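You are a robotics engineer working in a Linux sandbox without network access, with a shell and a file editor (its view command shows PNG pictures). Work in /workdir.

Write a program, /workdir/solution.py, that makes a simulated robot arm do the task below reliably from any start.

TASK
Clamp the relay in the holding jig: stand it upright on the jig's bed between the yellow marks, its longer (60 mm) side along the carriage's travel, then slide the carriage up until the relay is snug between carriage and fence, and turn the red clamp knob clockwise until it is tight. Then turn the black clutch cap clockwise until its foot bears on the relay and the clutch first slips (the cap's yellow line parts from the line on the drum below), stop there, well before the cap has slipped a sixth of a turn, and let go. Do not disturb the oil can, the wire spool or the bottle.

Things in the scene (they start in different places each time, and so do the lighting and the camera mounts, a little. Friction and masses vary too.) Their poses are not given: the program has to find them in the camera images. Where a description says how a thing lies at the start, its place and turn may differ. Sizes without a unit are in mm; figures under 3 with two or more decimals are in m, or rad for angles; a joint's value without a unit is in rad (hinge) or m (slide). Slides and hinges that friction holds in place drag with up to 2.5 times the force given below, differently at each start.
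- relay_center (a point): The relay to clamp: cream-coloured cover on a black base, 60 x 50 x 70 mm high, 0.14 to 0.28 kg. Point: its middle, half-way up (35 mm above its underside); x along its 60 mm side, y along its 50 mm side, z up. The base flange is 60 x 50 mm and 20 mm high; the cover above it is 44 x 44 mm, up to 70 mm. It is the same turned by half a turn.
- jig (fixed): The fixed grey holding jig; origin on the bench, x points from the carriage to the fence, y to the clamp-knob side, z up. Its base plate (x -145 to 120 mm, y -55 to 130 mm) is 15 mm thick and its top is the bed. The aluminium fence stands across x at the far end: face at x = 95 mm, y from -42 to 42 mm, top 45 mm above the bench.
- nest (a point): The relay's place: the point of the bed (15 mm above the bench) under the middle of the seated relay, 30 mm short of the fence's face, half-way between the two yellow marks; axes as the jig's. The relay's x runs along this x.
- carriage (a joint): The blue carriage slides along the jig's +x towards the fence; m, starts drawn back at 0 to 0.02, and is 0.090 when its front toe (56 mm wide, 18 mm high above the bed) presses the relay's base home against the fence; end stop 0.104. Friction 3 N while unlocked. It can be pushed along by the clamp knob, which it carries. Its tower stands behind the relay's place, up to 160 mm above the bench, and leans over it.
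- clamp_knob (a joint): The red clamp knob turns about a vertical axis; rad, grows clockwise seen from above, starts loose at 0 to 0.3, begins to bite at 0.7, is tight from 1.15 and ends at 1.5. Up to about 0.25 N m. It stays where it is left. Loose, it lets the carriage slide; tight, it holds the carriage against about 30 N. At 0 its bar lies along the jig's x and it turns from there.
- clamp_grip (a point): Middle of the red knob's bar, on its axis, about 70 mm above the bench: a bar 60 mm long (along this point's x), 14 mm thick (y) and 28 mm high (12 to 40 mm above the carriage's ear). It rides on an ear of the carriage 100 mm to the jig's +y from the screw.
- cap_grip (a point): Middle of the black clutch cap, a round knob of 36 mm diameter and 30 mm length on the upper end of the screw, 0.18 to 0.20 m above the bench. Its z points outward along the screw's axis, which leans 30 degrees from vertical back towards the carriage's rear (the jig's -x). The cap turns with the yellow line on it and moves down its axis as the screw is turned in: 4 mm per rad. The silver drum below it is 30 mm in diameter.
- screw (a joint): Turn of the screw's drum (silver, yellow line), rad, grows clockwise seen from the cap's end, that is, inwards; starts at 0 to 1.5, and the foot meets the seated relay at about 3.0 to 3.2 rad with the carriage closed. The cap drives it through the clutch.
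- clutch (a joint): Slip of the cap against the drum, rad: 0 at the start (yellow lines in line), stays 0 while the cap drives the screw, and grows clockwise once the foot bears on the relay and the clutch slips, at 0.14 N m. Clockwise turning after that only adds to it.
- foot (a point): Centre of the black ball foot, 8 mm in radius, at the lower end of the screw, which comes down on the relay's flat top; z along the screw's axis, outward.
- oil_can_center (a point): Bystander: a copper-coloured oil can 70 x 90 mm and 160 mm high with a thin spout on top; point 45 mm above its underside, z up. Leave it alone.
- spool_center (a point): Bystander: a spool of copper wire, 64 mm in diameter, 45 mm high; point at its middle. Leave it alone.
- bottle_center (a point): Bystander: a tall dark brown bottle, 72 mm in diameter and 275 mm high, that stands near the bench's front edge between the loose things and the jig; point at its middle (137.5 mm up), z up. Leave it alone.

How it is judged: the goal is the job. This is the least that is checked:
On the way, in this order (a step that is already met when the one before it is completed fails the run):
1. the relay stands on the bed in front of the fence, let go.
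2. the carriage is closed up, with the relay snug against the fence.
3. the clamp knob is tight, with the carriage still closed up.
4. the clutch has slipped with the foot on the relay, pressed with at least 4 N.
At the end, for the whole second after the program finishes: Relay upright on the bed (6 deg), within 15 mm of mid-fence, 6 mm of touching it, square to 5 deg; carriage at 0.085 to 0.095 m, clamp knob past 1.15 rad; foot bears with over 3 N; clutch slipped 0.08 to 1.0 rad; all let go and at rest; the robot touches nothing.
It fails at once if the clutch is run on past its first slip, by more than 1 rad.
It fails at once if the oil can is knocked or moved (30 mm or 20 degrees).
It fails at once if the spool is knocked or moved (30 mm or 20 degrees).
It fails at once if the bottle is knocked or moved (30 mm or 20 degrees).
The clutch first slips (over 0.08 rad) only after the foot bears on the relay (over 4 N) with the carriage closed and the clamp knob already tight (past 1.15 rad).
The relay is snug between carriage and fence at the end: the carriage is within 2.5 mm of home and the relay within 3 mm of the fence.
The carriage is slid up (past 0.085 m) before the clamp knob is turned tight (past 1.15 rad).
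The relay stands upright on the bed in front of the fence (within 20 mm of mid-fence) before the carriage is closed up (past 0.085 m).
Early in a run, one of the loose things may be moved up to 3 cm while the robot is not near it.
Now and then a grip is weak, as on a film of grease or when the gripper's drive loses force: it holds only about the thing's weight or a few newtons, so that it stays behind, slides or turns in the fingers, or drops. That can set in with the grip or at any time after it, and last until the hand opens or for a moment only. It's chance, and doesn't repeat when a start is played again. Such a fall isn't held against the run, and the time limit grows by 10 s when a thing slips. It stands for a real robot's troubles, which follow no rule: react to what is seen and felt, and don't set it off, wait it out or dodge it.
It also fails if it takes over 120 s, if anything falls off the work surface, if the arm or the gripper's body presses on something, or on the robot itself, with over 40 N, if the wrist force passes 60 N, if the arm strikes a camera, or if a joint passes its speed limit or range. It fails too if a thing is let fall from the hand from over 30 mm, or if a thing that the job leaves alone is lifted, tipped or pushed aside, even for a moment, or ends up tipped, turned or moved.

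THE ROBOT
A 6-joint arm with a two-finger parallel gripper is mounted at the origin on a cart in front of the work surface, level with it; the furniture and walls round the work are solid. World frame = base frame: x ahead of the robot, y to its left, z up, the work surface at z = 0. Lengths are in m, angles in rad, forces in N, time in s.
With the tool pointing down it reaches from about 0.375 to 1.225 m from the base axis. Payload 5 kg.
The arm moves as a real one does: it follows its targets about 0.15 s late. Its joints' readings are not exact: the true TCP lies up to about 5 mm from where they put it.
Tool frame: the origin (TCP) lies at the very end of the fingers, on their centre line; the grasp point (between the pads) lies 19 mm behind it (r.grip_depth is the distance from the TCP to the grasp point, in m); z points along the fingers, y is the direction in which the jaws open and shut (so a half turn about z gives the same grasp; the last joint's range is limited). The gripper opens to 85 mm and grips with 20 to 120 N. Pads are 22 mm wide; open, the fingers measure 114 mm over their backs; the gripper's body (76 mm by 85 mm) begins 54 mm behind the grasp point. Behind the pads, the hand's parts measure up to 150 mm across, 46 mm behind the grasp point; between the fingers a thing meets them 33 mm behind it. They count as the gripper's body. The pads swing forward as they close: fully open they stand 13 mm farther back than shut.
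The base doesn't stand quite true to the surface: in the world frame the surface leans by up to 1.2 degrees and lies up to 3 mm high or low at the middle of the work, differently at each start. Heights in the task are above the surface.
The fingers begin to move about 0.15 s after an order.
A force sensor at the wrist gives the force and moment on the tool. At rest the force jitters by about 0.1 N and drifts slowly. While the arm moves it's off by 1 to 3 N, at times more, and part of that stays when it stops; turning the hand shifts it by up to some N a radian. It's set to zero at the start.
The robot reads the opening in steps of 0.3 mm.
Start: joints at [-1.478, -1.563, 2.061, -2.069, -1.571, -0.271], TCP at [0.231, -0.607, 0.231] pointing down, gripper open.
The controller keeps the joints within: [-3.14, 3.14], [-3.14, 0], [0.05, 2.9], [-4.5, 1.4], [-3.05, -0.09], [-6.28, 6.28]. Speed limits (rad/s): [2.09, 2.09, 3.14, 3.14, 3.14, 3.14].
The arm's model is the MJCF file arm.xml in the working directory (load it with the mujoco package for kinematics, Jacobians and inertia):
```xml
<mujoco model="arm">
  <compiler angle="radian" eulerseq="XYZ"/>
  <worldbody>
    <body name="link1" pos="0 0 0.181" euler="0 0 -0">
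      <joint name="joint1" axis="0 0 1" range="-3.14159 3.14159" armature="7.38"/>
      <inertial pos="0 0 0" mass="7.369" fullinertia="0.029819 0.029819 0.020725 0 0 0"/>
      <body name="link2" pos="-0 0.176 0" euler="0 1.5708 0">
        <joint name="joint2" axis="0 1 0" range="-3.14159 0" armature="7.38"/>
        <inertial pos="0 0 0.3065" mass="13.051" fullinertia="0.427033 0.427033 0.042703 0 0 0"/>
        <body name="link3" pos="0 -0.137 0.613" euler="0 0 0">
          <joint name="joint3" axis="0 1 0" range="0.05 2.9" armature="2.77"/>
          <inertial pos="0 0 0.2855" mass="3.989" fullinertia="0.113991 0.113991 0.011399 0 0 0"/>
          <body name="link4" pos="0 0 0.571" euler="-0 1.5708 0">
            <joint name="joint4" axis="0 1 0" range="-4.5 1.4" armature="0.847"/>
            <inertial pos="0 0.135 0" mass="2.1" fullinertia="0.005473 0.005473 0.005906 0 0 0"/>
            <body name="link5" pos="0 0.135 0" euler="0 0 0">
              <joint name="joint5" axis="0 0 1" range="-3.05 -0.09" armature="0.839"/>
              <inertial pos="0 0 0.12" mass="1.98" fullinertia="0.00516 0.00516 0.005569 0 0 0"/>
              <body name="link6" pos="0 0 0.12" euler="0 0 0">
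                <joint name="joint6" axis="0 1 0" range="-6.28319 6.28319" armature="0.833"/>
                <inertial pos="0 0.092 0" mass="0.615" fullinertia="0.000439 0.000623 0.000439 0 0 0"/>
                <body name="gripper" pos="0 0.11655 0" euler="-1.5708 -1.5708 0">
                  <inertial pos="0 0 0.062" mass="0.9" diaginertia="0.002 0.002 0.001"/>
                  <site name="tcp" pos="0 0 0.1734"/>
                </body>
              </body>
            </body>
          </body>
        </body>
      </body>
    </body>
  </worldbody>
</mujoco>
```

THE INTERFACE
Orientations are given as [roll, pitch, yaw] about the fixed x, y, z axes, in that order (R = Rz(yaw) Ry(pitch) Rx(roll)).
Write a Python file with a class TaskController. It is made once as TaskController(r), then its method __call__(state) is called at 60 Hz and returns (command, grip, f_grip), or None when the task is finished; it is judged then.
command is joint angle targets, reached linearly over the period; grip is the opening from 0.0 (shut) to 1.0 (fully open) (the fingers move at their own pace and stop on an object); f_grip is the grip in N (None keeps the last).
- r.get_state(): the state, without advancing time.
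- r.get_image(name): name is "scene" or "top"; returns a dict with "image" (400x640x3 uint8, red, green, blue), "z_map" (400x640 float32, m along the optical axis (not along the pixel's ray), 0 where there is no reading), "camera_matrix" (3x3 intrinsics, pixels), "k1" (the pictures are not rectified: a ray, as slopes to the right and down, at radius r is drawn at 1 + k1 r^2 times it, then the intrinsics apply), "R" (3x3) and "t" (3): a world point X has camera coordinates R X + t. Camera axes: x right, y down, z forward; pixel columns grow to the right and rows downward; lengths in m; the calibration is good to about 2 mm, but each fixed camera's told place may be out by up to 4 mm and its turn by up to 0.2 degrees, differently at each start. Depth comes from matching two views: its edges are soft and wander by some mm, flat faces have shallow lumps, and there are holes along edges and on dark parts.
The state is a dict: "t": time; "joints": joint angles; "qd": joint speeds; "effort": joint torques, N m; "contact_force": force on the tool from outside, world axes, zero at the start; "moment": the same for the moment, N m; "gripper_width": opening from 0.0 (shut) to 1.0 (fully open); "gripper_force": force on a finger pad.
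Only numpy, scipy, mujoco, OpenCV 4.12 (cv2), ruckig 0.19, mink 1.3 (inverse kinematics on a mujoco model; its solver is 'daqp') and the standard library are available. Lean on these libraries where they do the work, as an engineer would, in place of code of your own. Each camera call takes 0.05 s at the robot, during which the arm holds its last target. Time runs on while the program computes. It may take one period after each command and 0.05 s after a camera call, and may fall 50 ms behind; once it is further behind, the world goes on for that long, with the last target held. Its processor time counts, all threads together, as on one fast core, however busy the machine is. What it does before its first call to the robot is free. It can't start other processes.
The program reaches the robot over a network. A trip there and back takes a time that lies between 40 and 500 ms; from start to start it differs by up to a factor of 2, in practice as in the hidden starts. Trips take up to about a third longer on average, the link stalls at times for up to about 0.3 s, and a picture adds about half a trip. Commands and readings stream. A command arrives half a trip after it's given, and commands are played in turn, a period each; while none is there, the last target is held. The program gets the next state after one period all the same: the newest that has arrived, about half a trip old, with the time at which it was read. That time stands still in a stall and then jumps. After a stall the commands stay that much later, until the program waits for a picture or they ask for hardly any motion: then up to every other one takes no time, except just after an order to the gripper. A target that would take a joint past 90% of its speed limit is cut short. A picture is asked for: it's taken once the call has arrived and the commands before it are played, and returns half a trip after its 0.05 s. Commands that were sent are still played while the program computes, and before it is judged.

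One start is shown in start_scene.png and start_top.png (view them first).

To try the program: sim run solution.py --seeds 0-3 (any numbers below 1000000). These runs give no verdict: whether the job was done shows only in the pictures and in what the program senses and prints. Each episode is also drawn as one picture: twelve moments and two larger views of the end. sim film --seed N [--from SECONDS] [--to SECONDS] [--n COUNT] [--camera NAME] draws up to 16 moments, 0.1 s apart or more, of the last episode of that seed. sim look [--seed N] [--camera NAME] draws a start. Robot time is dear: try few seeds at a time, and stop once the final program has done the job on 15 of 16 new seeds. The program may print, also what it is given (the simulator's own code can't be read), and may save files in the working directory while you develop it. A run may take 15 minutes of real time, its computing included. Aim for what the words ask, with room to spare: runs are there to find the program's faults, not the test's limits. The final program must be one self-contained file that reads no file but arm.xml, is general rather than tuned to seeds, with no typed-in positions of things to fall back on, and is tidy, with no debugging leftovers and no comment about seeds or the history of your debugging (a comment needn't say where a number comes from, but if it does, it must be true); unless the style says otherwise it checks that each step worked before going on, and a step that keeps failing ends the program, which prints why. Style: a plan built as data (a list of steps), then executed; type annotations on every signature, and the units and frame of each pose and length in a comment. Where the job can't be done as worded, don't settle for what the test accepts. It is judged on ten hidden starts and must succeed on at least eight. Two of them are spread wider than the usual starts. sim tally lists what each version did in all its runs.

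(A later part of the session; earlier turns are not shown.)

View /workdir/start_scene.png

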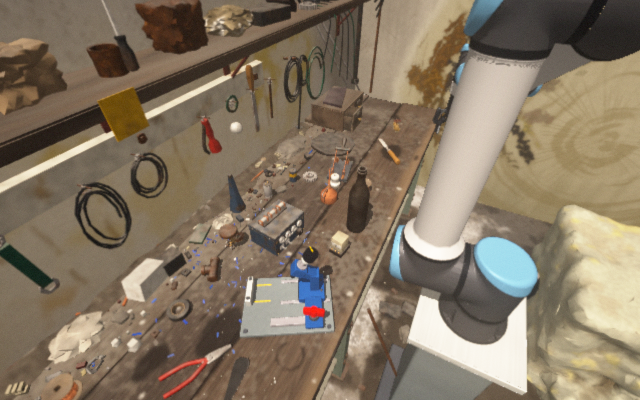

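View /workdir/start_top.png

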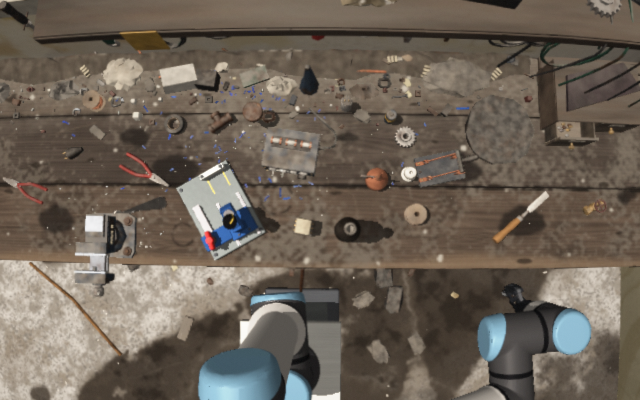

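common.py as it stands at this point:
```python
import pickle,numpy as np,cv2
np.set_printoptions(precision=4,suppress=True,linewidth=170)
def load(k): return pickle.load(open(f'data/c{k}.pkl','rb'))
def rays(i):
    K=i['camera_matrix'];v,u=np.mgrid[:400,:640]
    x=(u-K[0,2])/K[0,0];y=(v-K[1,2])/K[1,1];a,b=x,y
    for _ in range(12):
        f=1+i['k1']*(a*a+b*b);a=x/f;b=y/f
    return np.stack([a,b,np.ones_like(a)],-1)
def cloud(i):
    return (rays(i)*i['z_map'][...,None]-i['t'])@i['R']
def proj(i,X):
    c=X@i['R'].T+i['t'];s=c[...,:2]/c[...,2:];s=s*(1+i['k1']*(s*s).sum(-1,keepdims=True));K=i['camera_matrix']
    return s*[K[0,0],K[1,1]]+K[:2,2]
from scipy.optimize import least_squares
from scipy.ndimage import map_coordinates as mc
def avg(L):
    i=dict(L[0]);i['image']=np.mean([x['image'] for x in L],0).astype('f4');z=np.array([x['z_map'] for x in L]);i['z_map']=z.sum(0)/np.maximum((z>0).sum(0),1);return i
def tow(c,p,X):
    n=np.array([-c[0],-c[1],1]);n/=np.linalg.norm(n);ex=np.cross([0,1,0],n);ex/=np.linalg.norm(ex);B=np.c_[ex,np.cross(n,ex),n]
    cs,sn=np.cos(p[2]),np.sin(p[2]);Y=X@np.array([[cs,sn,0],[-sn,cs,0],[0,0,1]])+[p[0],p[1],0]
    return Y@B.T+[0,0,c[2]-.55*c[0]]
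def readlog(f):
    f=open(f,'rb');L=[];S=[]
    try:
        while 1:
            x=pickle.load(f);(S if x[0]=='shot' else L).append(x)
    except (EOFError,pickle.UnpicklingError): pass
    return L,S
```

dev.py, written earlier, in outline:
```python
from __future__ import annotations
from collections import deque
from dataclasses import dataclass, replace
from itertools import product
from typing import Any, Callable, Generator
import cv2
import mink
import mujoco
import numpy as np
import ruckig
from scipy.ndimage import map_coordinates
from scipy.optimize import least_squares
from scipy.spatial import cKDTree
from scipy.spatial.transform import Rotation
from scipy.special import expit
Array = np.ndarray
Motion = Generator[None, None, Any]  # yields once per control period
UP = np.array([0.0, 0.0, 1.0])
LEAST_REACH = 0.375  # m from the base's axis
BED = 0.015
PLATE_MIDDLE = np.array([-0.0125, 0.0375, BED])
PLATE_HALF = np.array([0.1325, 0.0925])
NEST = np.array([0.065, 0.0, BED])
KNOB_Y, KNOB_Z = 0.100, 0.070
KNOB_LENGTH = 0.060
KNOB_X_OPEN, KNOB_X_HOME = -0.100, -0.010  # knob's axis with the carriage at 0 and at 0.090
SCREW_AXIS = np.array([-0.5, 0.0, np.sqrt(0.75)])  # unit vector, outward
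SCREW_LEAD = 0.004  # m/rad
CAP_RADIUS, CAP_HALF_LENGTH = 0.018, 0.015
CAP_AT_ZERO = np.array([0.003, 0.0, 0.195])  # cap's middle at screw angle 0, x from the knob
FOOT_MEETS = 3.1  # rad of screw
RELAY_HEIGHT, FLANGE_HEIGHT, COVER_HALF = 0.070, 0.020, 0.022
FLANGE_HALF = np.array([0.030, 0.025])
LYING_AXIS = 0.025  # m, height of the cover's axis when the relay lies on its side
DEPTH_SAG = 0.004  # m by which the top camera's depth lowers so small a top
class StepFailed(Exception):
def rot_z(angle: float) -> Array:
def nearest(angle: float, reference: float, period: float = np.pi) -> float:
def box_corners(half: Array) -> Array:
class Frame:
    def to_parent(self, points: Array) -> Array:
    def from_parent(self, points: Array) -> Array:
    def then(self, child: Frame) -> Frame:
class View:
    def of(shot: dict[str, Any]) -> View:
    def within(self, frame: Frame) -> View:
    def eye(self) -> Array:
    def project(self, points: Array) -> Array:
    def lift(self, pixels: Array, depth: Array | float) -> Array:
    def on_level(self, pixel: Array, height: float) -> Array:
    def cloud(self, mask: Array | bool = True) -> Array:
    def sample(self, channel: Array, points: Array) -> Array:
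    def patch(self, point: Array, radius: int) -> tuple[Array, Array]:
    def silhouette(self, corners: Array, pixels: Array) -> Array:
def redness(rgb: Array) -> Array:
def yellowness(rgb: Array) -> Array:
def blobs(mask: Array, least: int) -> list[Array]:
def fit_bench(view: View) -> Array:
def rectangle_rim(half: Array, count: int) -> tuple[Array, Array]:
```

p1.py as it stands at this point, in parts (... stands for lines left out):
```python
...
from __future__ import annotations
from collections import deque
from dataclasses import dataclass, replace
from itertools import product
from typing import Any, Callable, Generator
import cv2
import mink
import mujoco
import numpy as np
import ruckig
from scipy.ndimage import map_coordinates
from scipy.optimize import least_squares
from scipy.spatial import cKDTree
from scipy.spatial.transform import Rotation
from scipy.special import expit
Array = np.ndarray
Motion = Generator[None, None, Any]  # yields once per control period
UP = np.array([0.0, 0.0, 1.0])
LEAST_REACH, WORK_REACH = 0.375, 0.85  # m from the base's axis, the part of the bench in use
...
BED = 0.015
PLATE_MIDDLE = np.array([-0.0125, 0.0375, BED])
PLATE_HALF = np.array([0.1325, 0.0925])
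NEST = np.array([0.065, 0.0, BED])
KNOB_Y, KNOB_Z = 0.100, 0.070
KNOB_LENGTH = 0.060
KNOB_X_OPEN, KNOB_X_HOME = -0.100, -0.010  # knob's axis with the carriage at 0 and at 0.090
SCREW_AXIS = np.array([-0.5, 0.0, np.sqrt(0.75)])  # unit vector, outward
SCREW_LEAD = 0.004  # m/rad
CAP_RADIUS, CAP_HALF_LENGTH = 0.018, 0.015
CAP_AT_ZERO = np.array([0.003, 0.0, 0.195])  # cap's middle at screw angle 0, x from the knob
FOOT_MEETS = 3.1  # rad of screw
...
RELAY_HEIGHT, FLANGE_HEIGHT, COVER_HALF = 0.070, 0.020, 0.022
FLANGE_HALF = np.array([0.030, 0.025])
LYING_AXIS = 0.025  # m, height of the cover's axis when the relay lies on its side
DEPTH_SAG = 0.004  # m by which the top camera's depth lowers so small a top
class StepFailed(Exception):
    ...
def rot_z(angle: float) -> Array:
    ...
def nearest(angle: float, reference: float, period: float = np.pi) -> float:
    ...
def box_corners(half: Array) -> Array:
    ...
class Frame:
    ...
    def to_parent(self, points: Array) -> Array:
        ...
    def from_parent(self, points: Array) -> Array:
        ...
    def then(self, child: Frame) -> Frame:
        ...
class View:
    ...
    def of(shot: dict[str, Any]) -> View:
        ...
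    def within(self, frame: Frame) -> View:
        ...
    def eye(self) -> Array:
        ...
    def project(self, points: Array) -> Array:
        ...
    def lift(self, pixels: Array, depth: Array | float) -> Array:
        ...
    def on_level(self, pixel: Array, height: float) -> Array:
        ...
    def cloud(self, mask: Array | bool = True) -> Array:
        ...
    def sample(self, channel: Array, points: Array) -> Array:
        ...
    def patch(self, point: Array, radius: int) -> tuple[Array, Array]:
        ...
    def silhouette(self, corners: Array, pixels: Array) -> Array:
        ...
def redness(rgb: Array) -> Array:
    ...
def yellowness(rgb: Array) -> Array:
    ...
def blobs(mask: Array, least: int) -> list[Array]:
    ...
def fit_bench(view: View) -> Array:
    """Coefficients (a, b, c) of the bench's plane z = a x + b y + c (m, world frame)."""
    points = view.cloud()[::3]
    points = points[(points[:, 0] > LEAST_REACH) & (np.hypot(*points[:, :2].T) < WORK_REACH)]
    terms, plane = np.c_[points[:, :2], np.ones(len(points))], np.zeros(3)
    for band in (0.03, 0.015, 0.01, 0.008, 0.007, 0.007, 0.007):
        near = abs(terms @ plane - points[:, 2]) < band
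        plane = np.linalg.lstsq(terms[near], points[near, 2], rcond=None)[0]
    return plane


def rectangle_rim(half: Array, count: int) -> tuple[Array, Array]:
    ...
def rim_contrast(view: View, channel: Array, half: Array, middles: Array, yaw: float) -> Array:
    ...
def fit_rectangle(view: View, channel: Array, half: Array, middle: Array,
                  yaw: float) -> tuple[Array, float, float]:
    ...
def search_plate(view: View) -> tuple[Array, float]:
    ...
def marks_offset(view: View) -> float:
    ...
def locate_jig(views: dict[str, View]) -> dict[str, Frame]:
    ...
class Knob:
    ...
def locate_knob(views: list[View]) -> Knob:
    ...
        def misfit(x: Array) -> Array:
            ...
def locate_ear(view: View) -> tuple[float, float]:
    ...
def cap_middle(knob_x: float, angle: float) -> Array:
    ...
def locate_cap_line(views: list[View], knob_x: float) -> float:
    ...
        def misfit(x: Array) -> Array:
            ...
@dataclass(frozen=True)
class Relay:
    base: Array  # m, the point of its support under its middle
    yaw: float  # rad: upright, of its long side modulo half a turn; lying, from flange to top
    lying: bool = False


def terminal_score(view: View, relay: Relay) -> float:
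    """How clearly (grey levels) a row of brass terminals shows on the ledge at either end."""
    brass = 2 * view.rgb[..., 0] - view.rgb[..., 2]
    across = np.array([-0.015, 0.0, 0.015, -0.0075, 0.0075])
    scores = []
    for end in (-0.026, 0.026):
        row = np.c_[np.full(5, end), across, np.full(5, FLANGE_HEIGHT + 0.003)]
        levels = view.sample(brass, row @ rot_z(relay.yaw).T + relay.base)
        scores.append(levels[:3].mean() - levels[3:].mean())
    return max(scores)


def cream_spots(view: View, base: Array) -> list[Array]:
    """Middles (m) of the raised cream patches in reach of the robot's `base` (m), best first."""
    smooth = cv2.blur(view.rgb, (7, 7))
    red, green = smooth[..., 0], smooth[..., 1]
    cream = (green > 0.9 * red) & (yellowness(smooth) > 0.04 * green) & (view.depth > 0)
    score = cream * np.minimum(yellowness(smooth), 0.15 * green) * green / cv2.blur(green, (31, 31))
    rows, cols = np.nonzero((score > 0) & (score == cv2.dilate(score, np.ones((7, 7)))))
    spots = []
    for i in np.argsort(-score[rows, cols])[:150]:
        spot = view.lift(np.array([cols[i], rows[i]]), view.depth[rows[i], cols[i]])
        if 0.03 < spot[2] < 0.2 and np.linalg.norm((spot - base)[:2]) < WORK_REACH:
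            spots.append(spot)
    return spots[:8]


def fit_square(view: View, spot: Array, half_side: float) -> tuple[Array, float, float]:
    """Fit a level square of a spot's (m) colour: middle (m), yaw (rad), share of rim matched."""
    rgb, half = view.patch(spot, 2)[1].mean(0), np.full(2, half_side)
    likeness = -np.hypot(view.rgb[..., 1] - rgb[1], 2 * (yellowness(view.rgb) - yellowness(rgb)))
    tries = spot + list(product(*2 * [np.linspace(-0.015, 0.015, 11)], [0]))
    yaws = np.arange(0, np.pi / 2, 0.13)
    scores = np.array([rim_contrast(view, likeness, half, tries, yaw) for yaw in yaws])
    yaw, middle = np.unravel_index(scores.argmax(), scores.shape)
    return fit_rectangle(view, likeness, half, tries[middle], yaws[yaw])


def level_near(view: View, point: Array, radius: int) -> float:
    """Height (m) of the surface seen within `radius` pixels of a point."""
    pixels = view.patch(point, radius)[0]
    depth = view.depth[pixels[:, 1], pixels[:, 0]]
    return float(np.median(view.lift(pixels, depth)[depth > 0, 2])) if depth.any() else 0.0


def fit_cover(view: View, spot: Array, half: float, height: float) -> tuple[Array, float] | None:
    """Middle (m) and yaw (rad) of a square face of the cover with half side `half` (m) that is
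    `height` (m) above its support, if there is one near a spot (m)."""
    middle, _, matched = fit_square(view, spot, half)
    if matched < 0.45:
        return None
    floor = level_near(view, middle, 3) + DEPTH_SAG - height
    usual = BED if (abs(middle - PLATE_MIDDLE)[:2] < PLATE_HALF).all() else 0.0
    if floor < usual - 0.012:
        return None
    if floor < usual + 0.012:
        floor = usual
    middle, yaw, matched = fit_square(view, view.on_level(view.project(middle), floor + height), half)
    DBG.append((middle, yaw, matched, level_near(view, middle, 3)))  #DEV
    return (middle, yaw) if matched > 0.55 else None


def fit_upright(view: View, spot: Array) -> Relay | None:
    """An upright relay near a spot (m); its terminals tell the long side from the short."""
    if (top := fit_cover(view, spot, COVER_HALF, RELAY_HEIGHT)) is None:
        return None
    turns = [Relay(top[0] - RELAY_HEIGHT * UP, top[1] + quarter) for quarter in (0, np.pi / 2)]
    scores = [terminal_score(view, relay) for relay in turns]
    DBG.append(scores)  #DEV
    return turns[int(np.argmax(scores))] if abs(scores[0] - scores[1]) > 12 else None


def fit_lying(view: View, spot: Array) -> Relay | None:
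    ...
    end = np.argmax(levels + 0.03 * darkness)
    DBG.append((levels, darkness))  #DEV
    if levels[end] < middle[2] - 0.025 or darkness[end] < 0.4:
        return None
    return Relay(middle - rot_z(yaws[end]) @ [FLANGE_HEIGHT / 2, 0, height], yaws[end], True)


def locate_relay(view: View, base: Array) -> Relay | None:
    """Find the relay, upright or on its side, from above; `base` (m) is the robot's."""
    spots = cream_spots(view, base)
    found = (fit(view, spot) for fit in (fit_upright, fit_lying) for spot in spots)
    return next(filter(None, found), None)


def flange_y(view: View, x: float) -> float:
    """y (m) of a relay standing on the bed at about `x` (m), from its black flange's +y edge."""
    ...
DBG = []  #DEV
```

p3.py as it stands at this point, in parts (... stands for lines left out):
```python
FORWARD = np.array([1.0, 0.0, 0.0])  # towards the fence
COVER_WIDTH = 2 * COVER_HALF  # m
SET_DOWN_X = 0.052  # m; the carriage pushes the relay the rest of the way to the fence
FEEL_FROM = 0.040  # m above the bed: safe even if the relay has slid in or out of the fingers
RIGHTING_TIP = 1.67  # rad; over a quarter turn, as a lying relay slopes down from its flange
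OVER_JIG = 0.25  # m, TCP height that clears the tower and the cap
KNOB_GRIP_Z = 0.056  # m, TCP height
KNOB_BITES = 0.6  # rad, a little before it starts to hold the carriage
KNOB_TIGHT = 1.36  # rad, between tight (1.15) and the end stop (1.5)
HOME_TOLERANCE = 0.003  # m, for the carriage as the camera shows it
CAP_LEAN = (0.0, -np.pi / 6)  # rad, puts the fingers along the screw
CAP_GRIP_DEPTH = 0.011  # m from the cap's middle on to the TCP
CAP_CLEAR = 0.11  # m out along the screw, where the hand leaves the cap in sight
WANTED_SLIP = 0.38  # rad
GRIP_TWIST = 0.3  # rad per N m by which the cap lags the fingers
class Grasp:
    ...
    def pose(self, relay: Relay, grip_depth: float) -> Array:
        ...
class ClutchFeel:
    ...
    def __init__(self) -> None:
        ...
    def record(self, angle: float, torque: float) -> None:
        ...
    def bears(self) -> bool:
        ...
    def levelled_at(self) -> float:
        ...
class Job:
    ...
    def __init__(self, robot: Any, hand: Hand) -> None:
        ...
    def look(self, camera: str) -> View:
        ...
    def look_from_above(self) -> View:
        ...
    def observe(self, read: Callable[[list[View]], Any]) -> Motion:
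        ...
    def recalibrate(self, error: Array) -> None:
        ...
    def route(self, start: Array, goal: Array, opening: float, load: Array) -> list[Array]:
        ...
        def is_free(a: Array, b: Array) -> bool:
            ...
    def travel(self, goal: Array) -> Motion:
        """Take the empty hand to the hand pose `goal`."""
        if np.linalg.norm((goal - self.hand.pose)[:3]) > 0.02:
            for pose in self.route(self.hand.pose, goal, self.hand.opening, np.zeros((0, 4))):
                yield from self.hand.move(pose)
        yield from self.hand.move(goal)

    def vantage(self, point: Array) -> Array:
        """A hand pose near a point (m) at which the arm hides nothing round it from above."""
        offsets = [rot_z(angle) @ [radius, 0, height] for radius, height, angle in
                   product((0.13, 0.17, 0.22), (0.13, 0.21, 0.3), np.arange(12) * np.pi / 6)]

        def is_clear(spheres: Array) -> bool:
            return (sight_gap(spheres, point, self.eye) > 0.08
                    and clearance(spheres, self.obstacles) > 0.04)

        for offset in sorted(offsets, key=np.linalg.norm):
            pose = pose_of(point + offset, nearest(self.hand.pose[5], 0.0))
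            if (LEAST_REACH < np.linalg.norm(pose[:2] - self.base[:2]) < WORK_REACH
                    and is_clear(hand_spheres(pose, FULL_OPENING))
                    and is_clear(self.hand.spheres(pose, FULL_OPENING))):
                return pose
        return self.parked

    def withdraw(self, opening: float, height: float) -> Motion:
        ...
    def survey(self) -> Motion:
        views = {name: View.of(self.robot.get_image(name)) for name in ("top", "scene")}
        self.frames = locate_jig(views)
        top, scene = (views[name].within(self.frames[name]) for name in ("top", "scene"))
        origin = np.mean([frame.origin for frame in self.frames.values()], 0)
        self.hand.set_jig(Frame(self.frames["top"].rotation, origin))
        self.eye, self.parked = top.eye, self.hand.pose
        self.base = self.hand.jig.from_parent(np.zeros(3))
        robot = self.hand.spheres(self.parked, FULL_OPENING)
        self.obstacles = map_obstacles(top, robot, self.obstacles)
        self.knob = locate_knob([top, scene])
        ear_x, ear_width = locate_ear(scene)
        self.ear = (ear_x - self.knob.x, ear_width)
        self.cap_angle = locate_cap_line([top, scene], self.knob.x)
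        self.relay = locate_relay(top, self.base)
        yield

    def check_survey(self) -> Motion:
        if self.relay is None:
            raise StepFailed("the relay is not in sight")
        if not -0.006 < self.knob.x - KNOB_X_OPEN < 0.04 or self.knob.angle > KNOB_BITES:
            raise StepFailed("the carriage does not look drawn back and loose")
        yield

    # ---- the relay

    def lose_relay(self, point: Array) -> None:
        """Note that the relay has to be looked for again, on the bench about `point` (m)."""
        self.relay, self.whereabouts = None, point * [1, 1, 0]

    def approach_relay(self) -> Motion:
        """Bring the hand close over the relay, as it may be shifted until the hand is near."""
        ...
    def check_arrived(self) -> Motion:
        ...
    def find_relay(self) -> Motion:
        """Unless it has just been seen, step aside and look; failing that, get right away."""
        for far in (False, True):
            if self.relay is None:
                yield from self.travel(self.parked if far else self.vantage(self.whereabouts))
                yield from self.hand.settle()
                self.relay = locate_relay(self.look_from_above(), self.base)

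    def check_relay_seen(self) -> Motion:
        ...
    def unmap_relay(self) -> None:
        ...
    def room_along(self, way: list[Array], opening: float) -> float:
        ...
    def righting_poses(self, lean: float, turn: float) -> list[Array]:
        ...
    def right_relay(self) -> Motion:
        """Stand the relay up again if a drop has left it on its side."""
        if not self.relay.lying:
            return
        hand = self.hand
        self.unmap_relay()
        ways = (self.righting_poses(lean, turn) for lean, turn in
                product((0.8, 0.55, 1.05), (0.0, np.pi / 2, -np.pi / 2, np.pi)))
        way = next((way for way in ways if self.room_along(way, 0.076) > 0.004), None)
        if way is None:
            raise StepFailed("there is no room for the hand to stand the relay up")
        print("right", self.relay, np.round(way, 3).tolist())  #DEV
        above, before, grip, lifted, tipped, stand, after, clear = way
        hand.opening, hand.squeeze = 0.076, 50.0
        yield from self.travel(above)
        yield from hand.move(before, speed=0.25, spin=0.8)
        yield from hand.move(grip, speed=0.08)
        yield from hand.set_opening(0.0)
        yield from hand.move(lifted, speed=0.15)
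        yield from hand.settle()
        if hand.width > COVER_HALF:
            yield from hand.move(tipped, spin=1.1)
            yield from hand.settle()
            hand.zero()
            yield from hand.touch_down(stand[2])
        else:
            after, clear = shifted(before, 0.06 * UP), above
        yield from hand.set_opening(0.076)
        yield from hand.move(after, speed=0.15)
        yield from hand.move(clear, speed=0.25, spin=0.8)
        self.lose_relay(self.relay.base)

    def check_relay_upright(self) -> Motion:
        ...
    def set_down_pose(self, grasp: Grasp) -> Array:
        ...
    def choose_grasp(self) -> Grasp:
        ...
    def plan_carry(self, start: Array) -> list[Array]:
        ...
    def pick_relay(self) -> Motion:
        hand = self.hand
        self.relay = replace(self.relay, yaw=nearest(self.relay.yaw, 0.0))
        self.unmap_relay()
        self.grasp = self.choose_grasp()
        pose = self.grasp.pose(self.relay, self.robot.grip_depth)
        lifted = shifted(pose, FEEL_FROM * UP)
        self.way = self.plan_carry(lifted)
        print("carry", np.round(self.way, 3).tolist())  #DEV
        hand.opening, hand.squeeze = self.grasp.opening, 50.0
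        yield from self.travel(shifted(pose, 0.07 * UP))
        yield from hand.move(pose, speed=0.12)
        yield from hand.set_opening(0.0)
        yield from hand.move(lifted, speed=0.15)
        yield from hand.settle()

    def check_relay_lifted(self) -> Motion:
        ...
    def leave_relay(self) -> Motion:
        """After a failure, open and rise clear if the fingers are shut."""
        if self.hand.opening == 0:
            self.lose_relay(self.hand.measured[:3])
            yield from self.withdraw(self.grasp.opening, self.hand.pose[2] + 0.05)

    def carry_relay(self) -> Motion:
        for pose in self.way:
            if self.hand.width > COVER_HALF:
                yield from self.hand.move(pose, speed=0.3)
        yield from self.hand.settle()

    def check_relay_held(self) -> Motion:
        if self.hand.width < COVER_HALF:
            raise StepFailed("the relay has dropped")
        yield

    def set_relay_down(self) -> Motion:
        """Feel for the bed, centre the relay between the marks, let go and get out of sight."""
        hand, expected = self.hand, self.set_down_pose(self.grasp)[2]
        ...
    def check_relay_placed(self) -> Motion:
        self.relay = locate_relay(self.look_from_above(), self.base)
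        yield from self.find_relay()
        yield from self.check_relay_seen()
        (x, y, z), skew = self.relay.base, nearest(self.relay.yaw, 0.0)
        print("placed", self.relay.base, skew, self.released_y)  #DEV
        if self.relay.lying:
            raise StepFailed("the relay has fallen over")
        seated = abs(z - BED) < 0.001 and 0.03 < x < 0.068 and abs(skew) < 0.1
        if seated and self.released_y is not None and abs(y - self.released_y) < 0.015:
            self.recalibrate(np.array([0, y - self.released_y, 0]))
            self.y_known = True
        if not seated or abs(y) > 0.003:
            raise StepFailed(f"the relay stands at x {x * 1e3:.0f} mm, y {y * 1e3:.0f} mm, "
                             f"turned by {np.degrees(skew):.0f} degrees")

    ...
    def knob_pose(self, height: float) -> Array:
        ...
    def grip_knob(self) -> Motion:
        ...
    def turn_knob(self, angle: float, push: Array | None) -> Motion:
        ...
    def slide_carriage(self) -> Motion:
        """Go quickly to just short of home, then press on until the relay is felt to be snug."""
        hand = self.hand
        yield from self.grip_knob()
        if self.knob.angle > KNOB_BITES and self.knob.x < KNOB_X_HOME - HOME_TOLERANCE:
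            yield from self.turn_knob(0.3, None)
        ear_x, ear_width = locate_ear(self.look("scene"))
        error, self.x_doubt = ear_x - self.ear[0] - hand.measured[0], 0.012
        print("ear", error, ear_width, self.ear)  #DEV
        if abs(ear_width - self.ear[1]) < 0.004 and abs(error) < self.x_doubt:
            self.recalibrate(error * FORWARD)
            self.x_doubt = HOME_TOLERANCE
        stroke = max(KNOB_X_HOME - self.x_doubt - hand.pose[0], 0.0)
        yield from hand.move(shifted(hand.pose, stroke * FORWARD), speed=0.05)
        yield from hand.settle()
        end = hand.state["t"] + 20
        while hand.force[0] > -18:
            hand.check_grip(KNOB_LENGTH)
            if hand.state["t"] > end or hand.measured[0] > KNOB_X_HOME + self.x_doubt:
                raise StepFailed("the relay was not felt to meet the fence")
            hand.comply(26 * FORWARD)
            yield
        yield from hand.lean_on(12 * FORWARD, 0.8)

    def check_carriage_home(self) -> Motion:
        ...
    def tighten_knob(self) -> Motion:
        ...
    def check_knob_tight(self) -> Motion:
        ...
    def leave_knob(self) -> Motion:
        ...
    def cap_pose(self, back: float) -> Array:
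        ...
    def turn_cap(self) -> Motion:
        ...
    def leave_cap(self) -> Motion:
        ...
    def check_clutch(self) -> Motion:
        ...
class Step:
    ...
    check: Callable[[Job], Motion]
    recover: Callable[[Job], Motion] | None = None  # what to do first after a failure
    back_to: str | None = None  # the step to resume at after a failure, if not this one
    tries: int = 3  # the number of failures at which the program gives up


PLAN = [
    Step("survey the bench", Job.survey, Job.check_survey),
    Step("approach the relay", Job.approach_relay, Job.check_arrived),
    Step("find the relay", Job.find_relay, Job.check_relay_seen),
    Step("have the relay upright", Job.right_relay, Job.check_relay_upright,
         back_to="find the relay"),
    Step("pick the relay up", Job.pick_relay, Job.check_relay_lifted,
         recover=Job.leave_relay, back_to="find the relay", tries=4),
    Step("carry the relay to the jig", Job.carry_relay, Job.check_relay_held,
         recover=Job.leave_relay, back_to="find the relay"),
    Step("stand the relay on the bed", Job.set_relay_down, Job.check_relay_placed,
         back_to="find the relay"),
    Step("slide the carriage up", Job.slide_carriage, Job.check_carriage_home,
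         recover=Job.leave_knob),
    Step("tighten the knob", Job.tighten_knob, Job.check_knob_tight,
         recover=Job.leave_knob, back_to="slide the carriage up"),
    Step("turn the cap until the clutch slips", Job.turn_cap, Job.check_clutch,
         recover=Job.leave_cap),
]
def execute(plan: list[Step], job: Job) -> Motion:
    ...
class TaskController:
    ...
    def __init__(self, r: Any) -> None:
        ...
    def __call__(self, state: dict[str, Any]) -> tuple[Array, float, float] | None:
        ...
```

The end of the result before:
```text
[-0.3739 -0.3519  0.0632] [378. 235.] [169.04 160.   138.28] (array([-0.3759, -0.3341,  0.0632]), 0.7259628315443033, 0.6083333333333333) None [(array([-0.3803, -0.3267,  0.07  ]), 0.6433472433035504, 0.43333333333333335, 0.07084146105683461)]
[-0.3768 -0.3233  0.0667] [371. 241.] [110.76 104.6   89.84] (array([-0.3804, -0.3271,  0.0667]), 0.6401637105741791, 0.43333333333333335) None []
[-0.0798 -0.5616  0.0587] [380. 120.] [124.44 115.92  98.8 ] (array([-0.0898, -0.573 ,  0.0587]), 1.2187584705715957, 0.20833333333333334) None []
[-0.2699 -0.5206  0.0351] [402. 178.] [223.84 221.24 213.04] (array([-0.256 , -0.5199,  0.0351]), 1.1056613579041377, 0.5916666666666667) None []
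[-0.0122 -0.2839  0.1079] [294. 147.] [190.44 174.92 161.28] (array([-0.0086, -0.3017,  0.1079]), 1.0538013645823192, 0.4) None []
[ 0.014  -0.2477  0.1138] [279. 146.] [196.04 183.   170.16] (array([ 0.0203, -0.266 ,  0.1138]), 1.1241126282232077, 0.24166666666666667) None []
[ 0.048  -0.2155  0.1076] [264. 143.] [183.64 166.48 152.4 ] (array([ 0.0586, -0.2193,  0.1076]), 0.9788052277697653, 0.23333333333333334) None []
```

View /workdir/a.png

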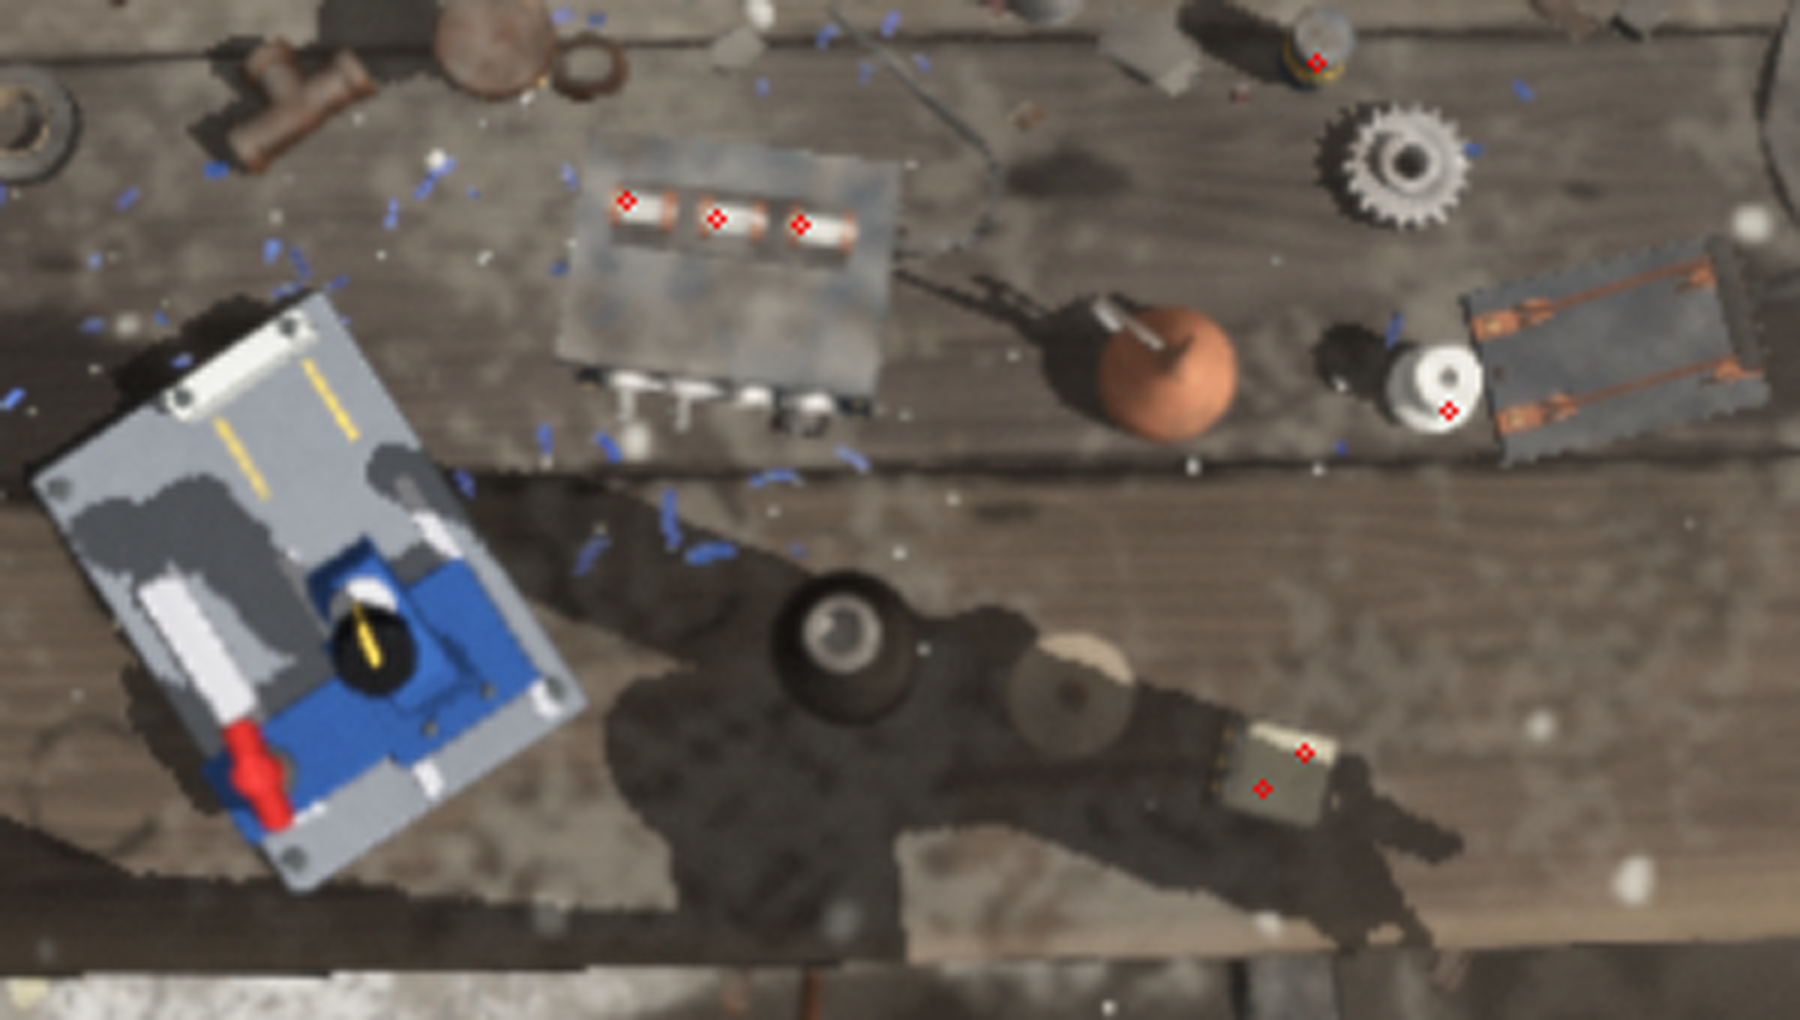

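```bash
cd /workdir; python - <<'E'
s=open('p1.py').read()
a=s.index("def fit_square(");b=s.index("def level_near(")
s=s[:a]+'''def fit_square(view: View, spot: Array, half_side: float) -> tuple[Array, float, float]:
    """Fit a level square near a spot (m): middle (m), yaw (rad), share of its rim matched.

    Brightness shows it on the dark bench even in part shade; on the bright bed it takes colour.
    """
    rgb, half = view.patch(spot, 2)[1].mean(0), np.full(2, half_side)
    brightness = 100 * np.log(view.rgb[..., 1] + 10)
    likeness = -np.hypot(view.rgb[..., 1] - rgb[1], 2 * (yellowness(view.rgb) - yellowness(rgb)))
    tries = spot + list(product(*2 * [np.linspace(-0.018, 0.018, 11)], [0]))
    yaws, fits = np.arange(0, np.pi / 2, 0.13), []
    for channel in (brightness, likeness):
        scores = np.array([rim_contrast(view, channel, half, tries, yaw) for yaw in yaws])
        yaw, middle = np.unravel_index(scores.argmax(), scores.shape)
        fits.append(fit_rectangle(view, channel, half, tries[middle], yaws[yaw]))
    return max(fits, key=lambda fit: fit[2])


'''+s[b:]
open('p1.py','w').write(s)
s=open('p3.py').read()
s=s.replace("< 0.004 and abs(error)","< 0.0025 and abs(error)")
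s=s.replace('''    def vantage(self, point: Array) -> Array:
        """A hand pose near a point (m) at which the arm hides nothing round it from above."""''','''    def vantage(self, point: Array) -> Array:
        """A hand pose near a point (m), away from the present one, at which the arm hides
        nothing round the point from above."""''')
s=s.replace('''< WORK_REACH
                    and is_clear(hand''','''< WORK_REACH
                    and np.linalg.norm((pose - self.hand.pose)[:3]) > 0.12
                    and is_clear(hand''')
s=s.replace('''        """Unless it has just been seen, step aside and look; failing that, get right away."""
        for far in (False, True):''','''        """Unless it has just been seen, look for it with the arm and its shadow moved aside."""
        for far in (False, False, True):''')
s=s.replace('''    # ---- the relay
''','''    def shift_shadow(self) -> Motion:
        """Raise the hand, so that the next survey finds the arm's shadow elsewhere."""
        yield from self.hand.move(shifted(self.hand.pose, 0.08 * UP))
        yield from self.hand.settle()

    # ---- the relay
''')
s=s.replace("Job.survey, Job.check_survey)","Job.survey, Job.check_survey, recover=Job.shift_shadow)")
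open('p3.py','w').write(s)
E
cat p1.py p2.py p3.py tail.py > dev.py; cat > t5.py <<'E'
from common import *
from dev import *
import glob,sys,time
rng=np.random.default_rng(int(sys.argv[1]))
def shade(v,p,r):
    c=v.project(p)+rng.uniform(-r,r,2);a=rng.uniform(0,6.28);V,U=np.mgrid[:400,:640];d=(U-c[0])*np.cos(a)+(V-c[1])*np.sin(a)
    m=np.clip(d+.5,0,1)*np.clip(rng.uniform(10,60)-d,0,1)
    return replace(v,rgb=(v.rgb*(1-.55*m[...,None])).astype('f4'))
fs=sorted(glob.glob('old/e*'))+glob.glob('data/e*');E=[];J=[]
for f in fs[int(sys.argv[1])::4]:
  L,S=readlog(f)
  try: W={x[1][1]:View.of(x[2]) for x in S[:2]};F=locate_jig(W)
  except Exception: continue
  b=F['top'].from_parent(np.zeros(3));V={n:W[n].within(F[n]) for n in W};k=locate_knob(list(V.values()));ca=locate_cap_line(list(V.values()),k.x)
  for i in range(5):
    try:
      G=locate_jig({n:shade(W[n],F[n].to_parent(PLATE_MIDDLE),40) for n in W})
      k2=locate_knob([shade(V['scene'],np.array([k.x,.1,.07]),8)]);c2=locate_cap_line([shade(V['scene'],cap_middle(k.x,1)+.015*SCREW_AXIS,4)],k.x)
      J.append([*(1e3*abs(G[n].to_parent(NEST)-F[n].to_parent(NEST)).max() for n in W),1e3*abs(k2.x-k.x),abs(k2.angle-k.angle),abs(c2-ca)])
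    except StepFailed as e: print(f,e)
  for _,tag,sh in S:
    if tag[1]=='top' and tag[0]!='turn':
      v=View.of(sh).within(F['top']);r=locate_relay(v,b)
      if r is None: print('clean miss',f,tag);continue
      for i in range(4):
        q=locate_relay(shade(v,r.base+.06*UP,9),b)
        E.append([r.base[2]>.01,r.lying,q is None,*((0,0) if q is None else (1e3*np.linalg.norm(q.base-r.base)+100*(q.lying!=r.lying),abs(nearest(q.yaw-r.yaw,0))))])
E=np.array(E,float);print('jig max',np.max(J,0))
for bed in(0,1):
  e=E[E[:,0]==bed];print('bed',bed,len(e),'miss',e[:,2].sum(),'pos',np.sort(e[:,3])[-4:],'yaw',np.sort(e[:,4])[-4:])
E
for i in 0 1 2 3; do OMP_NUM_THREADS=1 python t5.py $i > o$i.txt & done; wait; cat o?.txt
```

```text
jig max [0.4568 1.2194 0.5201 0.0179 0.098 ]
bed 0 40 miss 4.0 pos [1.6596 1.6617 1.9364 2.6061] yaw [0.0224 0.0253 0.027  0.0286]
bed 1 24 miss 5.0 pos [  1.2014   1.2406   1.3527 338.0407] yaw [0.0332 0.0349 0.0414 0.9544]
jig max [0.2238 0.4804 0.4295 0.0162 0.1138]
bed 0 56 miss 7.0 pos [1.5153 1.9311 2.1646 2.6204] yaw [0.0337 0.0349 0.0355 0.04  ]
bed 1 24 miss 14.0 pos [0.5307 1.03   1.1474 2.8155] yaw [0.0114 0.0125 0.0139 0.0398]
jig max [1.0804 0.1845 0.7353 0.0167 0.1121]
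bed 0 44 miss 3.0 pos [1.2303 1.2468 1.269  3.1324] yaw [0.0257 0.0294 0.0417 0.08  ]
bed 1 24 miss 10.0 pos [0.8942 0.9735 1.2299 2.5162] yaw [0.0266 0.0268 0.03   1.4968]
jig max [0.5088 1.0449 0.5024 0.0202 0.1384]
bed 0 64 miss 7.0 pos [  0.9736   1.1929   1.9933 714.6287] yaw [0.0407 0.0475 0.0521 0.9419]
bed 1 32 miss 11.0 pos [1089.4569 1089.5927 1089.5927 1089.5927] yaw [1.1132 1.1132 1.1249 1.4057]
```

```bash
cd /workdir; python - <<'E'
s=open('t5.py').read()
s=s.replace("        q=locate_relay(shade(v,r.base+.06*UP,9),b)\n","""        DBG.clear();sv=shade(v,r.base+.06*UP,9);q=locate_relay(sv,b)
        if q and (np.linalg.norm(q.base-r.base)>.01 or abs(nearest(q.yaw-r.yaw,0))>.2):
          print(f,tag,q,F['top'].to_parent(q.base),DBG[-2:],sv.patch(DBG[-2][0],3)[1].mean(0));u,w=sv.project(DBG[-2][0]).astype(int).clip(25,[615,375]);cv2.imwrite(f'fp_{sys.argv[1]}_{len(E)}.png',cv2.resize(sv.rgb[w-25:w+25,u-25:u+25].clip(0,255).astype('u1'),(300,300))[...,::-1])
""")
open('t5.py','w').write(s)
E
for i in 0 1 2 3; do OMP_NUM_THREADS=1 python t5.py $i > o$i.txt & done; wait; grep -h pkl o?.txt; python -c "
import cv2,glob,numpy as np
cv2.imwrite('a.png',np.hstack([cv2.imread(f) for f in sorted(glob.glob('fp_*'))][:8]))"; rm fp_*
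```

View /workdir/a.png

```text
old/e372206344.pkl ('stand', 'top') Relay(base=array([-0.1356,  0.1297,  0.2607]), yaw=0.9443083134030306, lying=False) [0.3451 0.2029 0.2625] [(array([-0.1356,  0.1297,  0.3307]), 0.9443083134030306, 0.75, 0.016092814868308332), [14.328735, 0.4570961]] [120.0612 104.1633  89.7347]
old/e152665902.pkl ('stand', 'top') Relay(base=array([ 0.055 , -0.0002,  0.015 ]), yaw=1.497283227262952, lying=False) [0.5856 0.2119 0.009 ] [(array([ 0.055 , -0.0002,  0.085 ]), -0.07351309953194456, 0.8166666666666667, 0.0829149734456022), [-12.333572, 2.0605507]] [248.4694 244.7347 229.5918]
old/e170538932.pkl ('find', 'top') Relay(base=array([-0.4022, -0.4367, -0.    ]), yaw=2.1670260212724326, lying=True) [ 0.4693 -0.394  -0.0023] [(array([-0.4078, -0.4285,  0.047 ]), 0.5962296944775362, 0.6833333333333333, 0.050169286534822576), (array([0.0046, 0.0462, 0.0047, 0.0032]), array([0.6214, 0.8022, 0.544 , 0.5748], dtype=float32))] [220.8367 202.9592 167.2857]
old/e170538932.pkl ('find', 'top') Relay(base=array([-0.4022, -0.4367, -0.    ]), yaw=2.1670260212724326, lying=True) [ 0.4693 -0.394  -0.0023] [(array([-0.4078, -0.4285,  0.047 ]), 0.5962296944775362, 0.6833333333333333, 0.050169286534822576), (array([0.0046, 0.0462, 0.0047, 0.0032]), array([0.6214, 0.8022, 0.544 , 0.5748], dtype=float32))] [220.8367 202.9592 167.2857]
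old/e170538932.pkl ('find', 'top') Relay(base=array([-0.4022, -0.4366, -0.    ]), yaw=2.1787395140851515, lying=True) [ 0.4692 -0.3939 -0.0023] [(array([-0.4079, -0.4284,  0.047 ]), 0.6079431872902548, 0.675, 0.050169286534822576), (array([0.0046, 0.0462, 0.0047, 0.0032]), array([0.1604, 0.8014, 0.5442, 0.0505], dtype=float32))] [99.8146 91.7351 75.6128]
old/e170538932.pkl ('find', 'top') Relay(base=array([-0.4022, -0.4367, -0.    ]), yaw=2.1670260212724326, lying=True) [ 0.4693 -0.394  -0.0023] [(array([-0.4078, -0.4285,  0.047 ]), 0.5962296944775362, 0.6833333333333333, 0.050169286534822576), (array([0.0046, 0.0462, 0.0047, 0.0032]), array([0.6214, 0.8022, 0.544 , 0.5748], dtype=float32))] [220.8367 202.9592 167.2857]
old/e355261720.pkl ('stand', 'top') Relay(base=array([0.0549, 0.0039, 0.015 ]), yaw=1.390927925195364, lying=False) [0.5742 0.2306 0.0192] [(array([0.0549, 0.0039, 0.085 ]), 1.390927925195364, 0.6083333333333333, 0.08078577792021052), [27.194939, -5.753647]] [243.8163 237.102  217.4082]
old/e81401269.pkl ('find', 'top') Relay(base=array([-0.176 , -0.2816, -0.    ]), yaw=5.335974684412772, lying=True) [ 0.5154 -0.1103 -0.0057] [(array([-0.1702, -0.2897,  0.047 ]), 0.6235857040280819, 0.75, 0.04597506244763887), (array([-0.0024,  0.0015,  0.0022,  0.0415]), array([0.5275, 0.7147, 0.579 , 0.824 ], dtype=float32))] [231.6122 222.5918 192.0204]
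old/e81401269.pkl ('find', 'top') Relay(base=array([-0.176 , -0.2816, -0.    ]), yaw=5.335974684412772, lying=True) [ 0.5154 -0.1103 -0.0057] [(array([-0.1702, -0.2897,  0.047 ]), 0.6235857040280819, 0.75, 0.04597506244763887), (array([-0.0024,  0.0015,  0.0022,  0.0415]), array([0.5275, 0.7147, 0.579 , 0.824 ], dtype=float32))] [231.6122 222.5918 192.0204]
old/e81401269.pkl ('find', 'top') Relay(base=array([0.0098, 0.3946, 0.059 ]), yaw=1.190965264355849, lying=False) [0.447  0.5874 0.0555] [(array([0.0098, 0.3946, 0.129 ]), 1.190965264355849, 0.5666666666666667, 0.12497631367725484), [-0.5921173, -17.579704]] [226.7551 222.551  212.6531]
old/e81401269.pkl ('find', 'top') Relay(base=array([-0.176 , -0.2816, -0.    ]), yaw=5.335974684412772, lying=True) [ 0.5154 -0.1103 -0.0057] [(array([-0.1702, -0.2897,  0.047 ]), 0.6235857040280819, 0.75, 0.04597506244763887), (array([-0.0024,  0.0015,  0.0022,  0.0415]), array([0.5275, 0.7147, 0.579 , 0.824 ], dtype=float32))] [231.6122 222.5918 192.0204]
old/e81401269.pkl ('have', 'top') Relay(base=array([0.0157, 0.4053, 0.0607]), yaw=1.2446989216739113, lying=False) [0.4487 0.5995 0.0573] [(array([0.0157, 0.4053, 0.1307]), 1.2446989216739113, 0.5833333333333334, 0.12754674543341085), [3.9778366, -25.40947]] [227.3878 223.3061 213.7551]
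```

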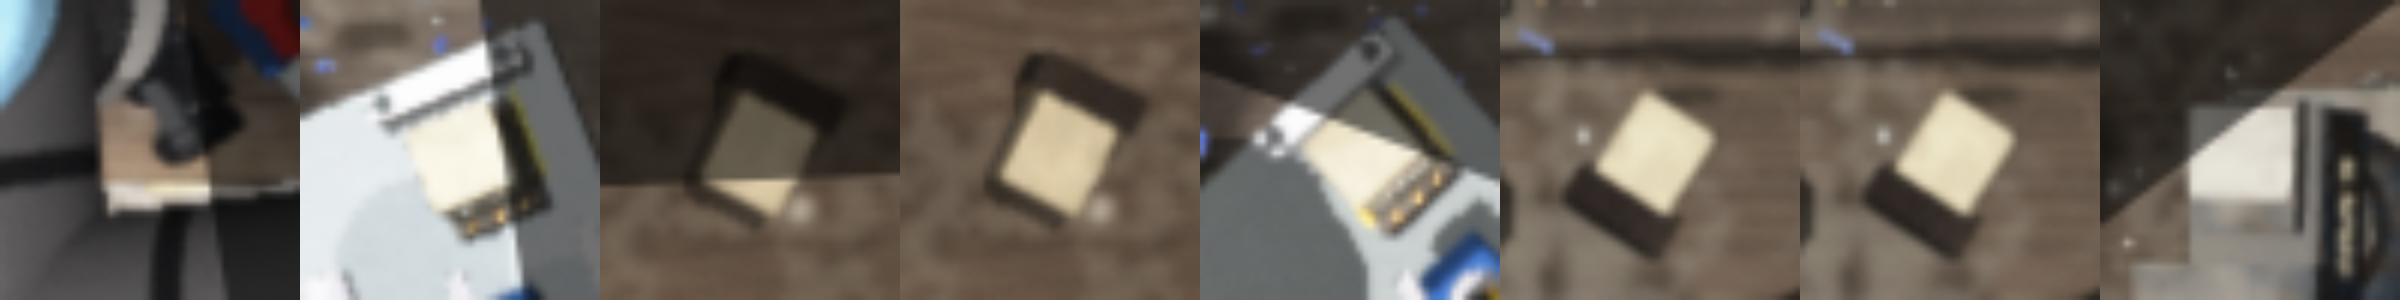

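```bash
cd /workdir; python - <<'E'
s=open('p1.py').read()
a=s.index("def terminal_score(");b=s.index("def cream_spots(")
s=s[:a]+'''def terminal_score(view: View, relay: Relay) -> float:
    """How clearly (log contrast) a row of three brass terminals shows on the ledge at either end."""
    brass = np.log(np.maximum(2 * view.rgb[..., 0] - view.rgb[..., 2], 0) + 20)
    scores = []
    for end, slide in product((-0.027, -0.025, 0.025, 0.027), (-0.0015, 0.0, 0.0015)):
        row = np.linspace([end, slide - 0.015, 0.023], [end, slide + 0.015, 0.023], 5)
        steps = np.diff(view.sample(brass, row @ rot_z(relay.yaw).T + relay.base)) * [-1, 1, -1, 1]
        scores.append(np.sort(steps)[:3].mean())
    return max(scores)


'''+s[b:]
s=s.replace("    return turns[int(np.argmax(scores))] if abs(scores[0] - scores[1]) > 12 else None","    return turns[int(np.argmax(scores))] if max(scores) > max(min(scores), 0) + 0.08 else None")
s=s.replace("if floor < usual - 0.012:","if not -0.012 < floor - usual < 0.13:")
s=s.replace('''    middle, yaw, matched = fit_square(view, view.on_level(view.project(middle), floor + height), half)
''','''    middle = view.on_level(view.project(middle), floor + height)
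    middle, yaw, matched = fit_square(view, middle, half)
''')
s=s.replace('''def locate_relay(view: View, base: Array) -> Relay | None:
    """Find the relay, upright or on its side, from above; `base` (m) is the robot's."""
    spots = cream_spots(view, base)
''','''def locate_relay(view: View, base: Array, near: Array | None) -> Relay | None:
    """Find the relay from above, upright or on its side; `base` (m) is the robot's and `near` (m)
    is about where the relay was last, if that is known."""
    spots = [spot for spot in cream_spots(view, base)
             if near is None or np.linalg.norm((spot - near)[:2]) < 0.25][:8]
''').replace("    return spots[:8]","    return spots")
open('p1.py','w').write(s)
s=open('p3.py').read()
s=s.replace("locate_relay(self.look_from_above(), self.base)","locate_relay(self.look_from_above(), self.base, self.whereabouts)").replace("locate_relay(top, self.base)","locate_relay(top, self.base, None)")
s=s.replace('''        if self.relay is None:
            raise StepFailed("the relay is not in sight")
        if not -0.006''','''        if self.relay is None or self.relay.base[2] > 0.001:
            raise StepFailed("the relay is not in sight on the bench")
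        if not -0.006''')
s=s.replace('''            if self.hand.width > COVER_HALF:
                yield from self.hand.move(pose, speed=0.3)
''','''            if self.hand.width < COVER_HALF:
                break
            for _ in self.hand.move(pose, speed=0.3):
                if self.hand.width > COVER_HALF:
                    self.whereabouts = self.hand.measured[:3]
                yield
''')
s=s.replace("self.lose_relay(self.hand.measured[:3])","self.lose_relay(self.whereabouts)")
s=s.replace("        self.unmap_relay()\n        self.grasp = self.choose_grasp()","        self.whereabouts = self.relay.base\n        self.unmap_relay()\n        self.grasp = self.choose_grasp()")
open('p3.py','w').write(s)
s=open('t5.py').read()
s=s.replace("r=locate_relay(v,b)","DBG.clear();r=locate_relay(v,b,None);SC.append(sorted(DBG[-1]) if r and not r.lying else [0,1])").replace("locate_relay(sv,b)","locate_relay(sv,b,None)").replace("E=[];","E=[];SC=[];")
s+="SC=np.array(SC);print('clean scores: wrong',np.sort(SC[:,0])[-4:],'right',np.sort(SC[:,1])[:4])\n"
open('t5.py','w').write(s)
E
cat p1.py p2.py p3.py tail.py > dev.py;for i in 0 1 2 3; do OMP_NUM_THREADS=1 python t5.py $i > o$i.txt & done; wait; cat o?.txt|cut -c1-330; rm -f fp_*
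```

```text
jig max [0.4568 1.2194 0.5201 0.0179 0.098 ]
bed 0 40 miss 1.0 pos [1.6596 1.6617 1.9364 2.6061] yaw [0.025  0.0253 0.027  0.0286]
bed 1 24 miss 6.0 pos [1.1921 1.2014 1.2406 1.3527] yaw [0.0319 0.0332 0.0349 0.0414]
clean scores: wrong [0.0377 0.06   0.0625 0.0877] right [0.2632 0.3028 0.3147 0.3229]
jig max [0.2238 0.4804 0.4295 0.0162 0.1138]
bed 0 56 miss 2.0 pos [1.5153 1.9311 2.1646 2.6204] yaw [0.0337 0.0349 0.0355 0.04  ]
bed 1 24 miss 12.0 pos [1.0174 1.03   1.1474 2.8155] yaw [0.0125 0.0134 0.0139 0.0398]
clean scores: wrong [0.0286 0.0512 0.1031 0.1067] right [0.2119 0.2206 0.2289 0.3351]
jig max [1.0804 0.1845 0.7353 0.0167 0.1121]
bed 0 44 miss 1.0 pos [1.2303 1.2468 1.269  3.1324] yaw [0.0257 0.0294 0.0417 0.08  ]
bed 1 24 miss 11.0 pos [0.9422 1.1349 1.2299 2.5162] yaw [0.0266 0.0268 0.03   0.0697]
clean scores: wrong [0.0218 0.0286 0.0391 0.0551] right [0.2451 0.2746 0.3069 0.3116]
old/e81401269.pkl ('have', 'top') Relay(base=array([0.0018, 0.3985, 0.0837]), yaw=5.903184588625551, lying=True) [0.4378 0.5882 0.0801] [(array([0.0111, 0.3948, 0.1307]), 1.1907956082408615, 0.75, 0.12668938649296707), (array([0.1126, 0.0065, 0.0676, 0.116 ]), array([0.4747, 0.5428, 0.3914, 0.4678], dtype=float32))] [226.3469 22
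jig max [0.5088 1.0449 0.5024 0.0202 0.1384]
bed 0 72 miss 1.0 pos [  3.658    3.7075   4.7091 806.9638] yaw [0.0475 0.0504 0.0521 0.575 ]
bed 1 24 miss 11.0 pos [0.8114 1.2978 1.3464 1.4558] yaw [0.0131 0.017  0.021  0.0283]
clean scores: wrong [0.0371 0.0377 0.0495 0.0839] right [0.2428 0.2532 0.265  0.2865]
```

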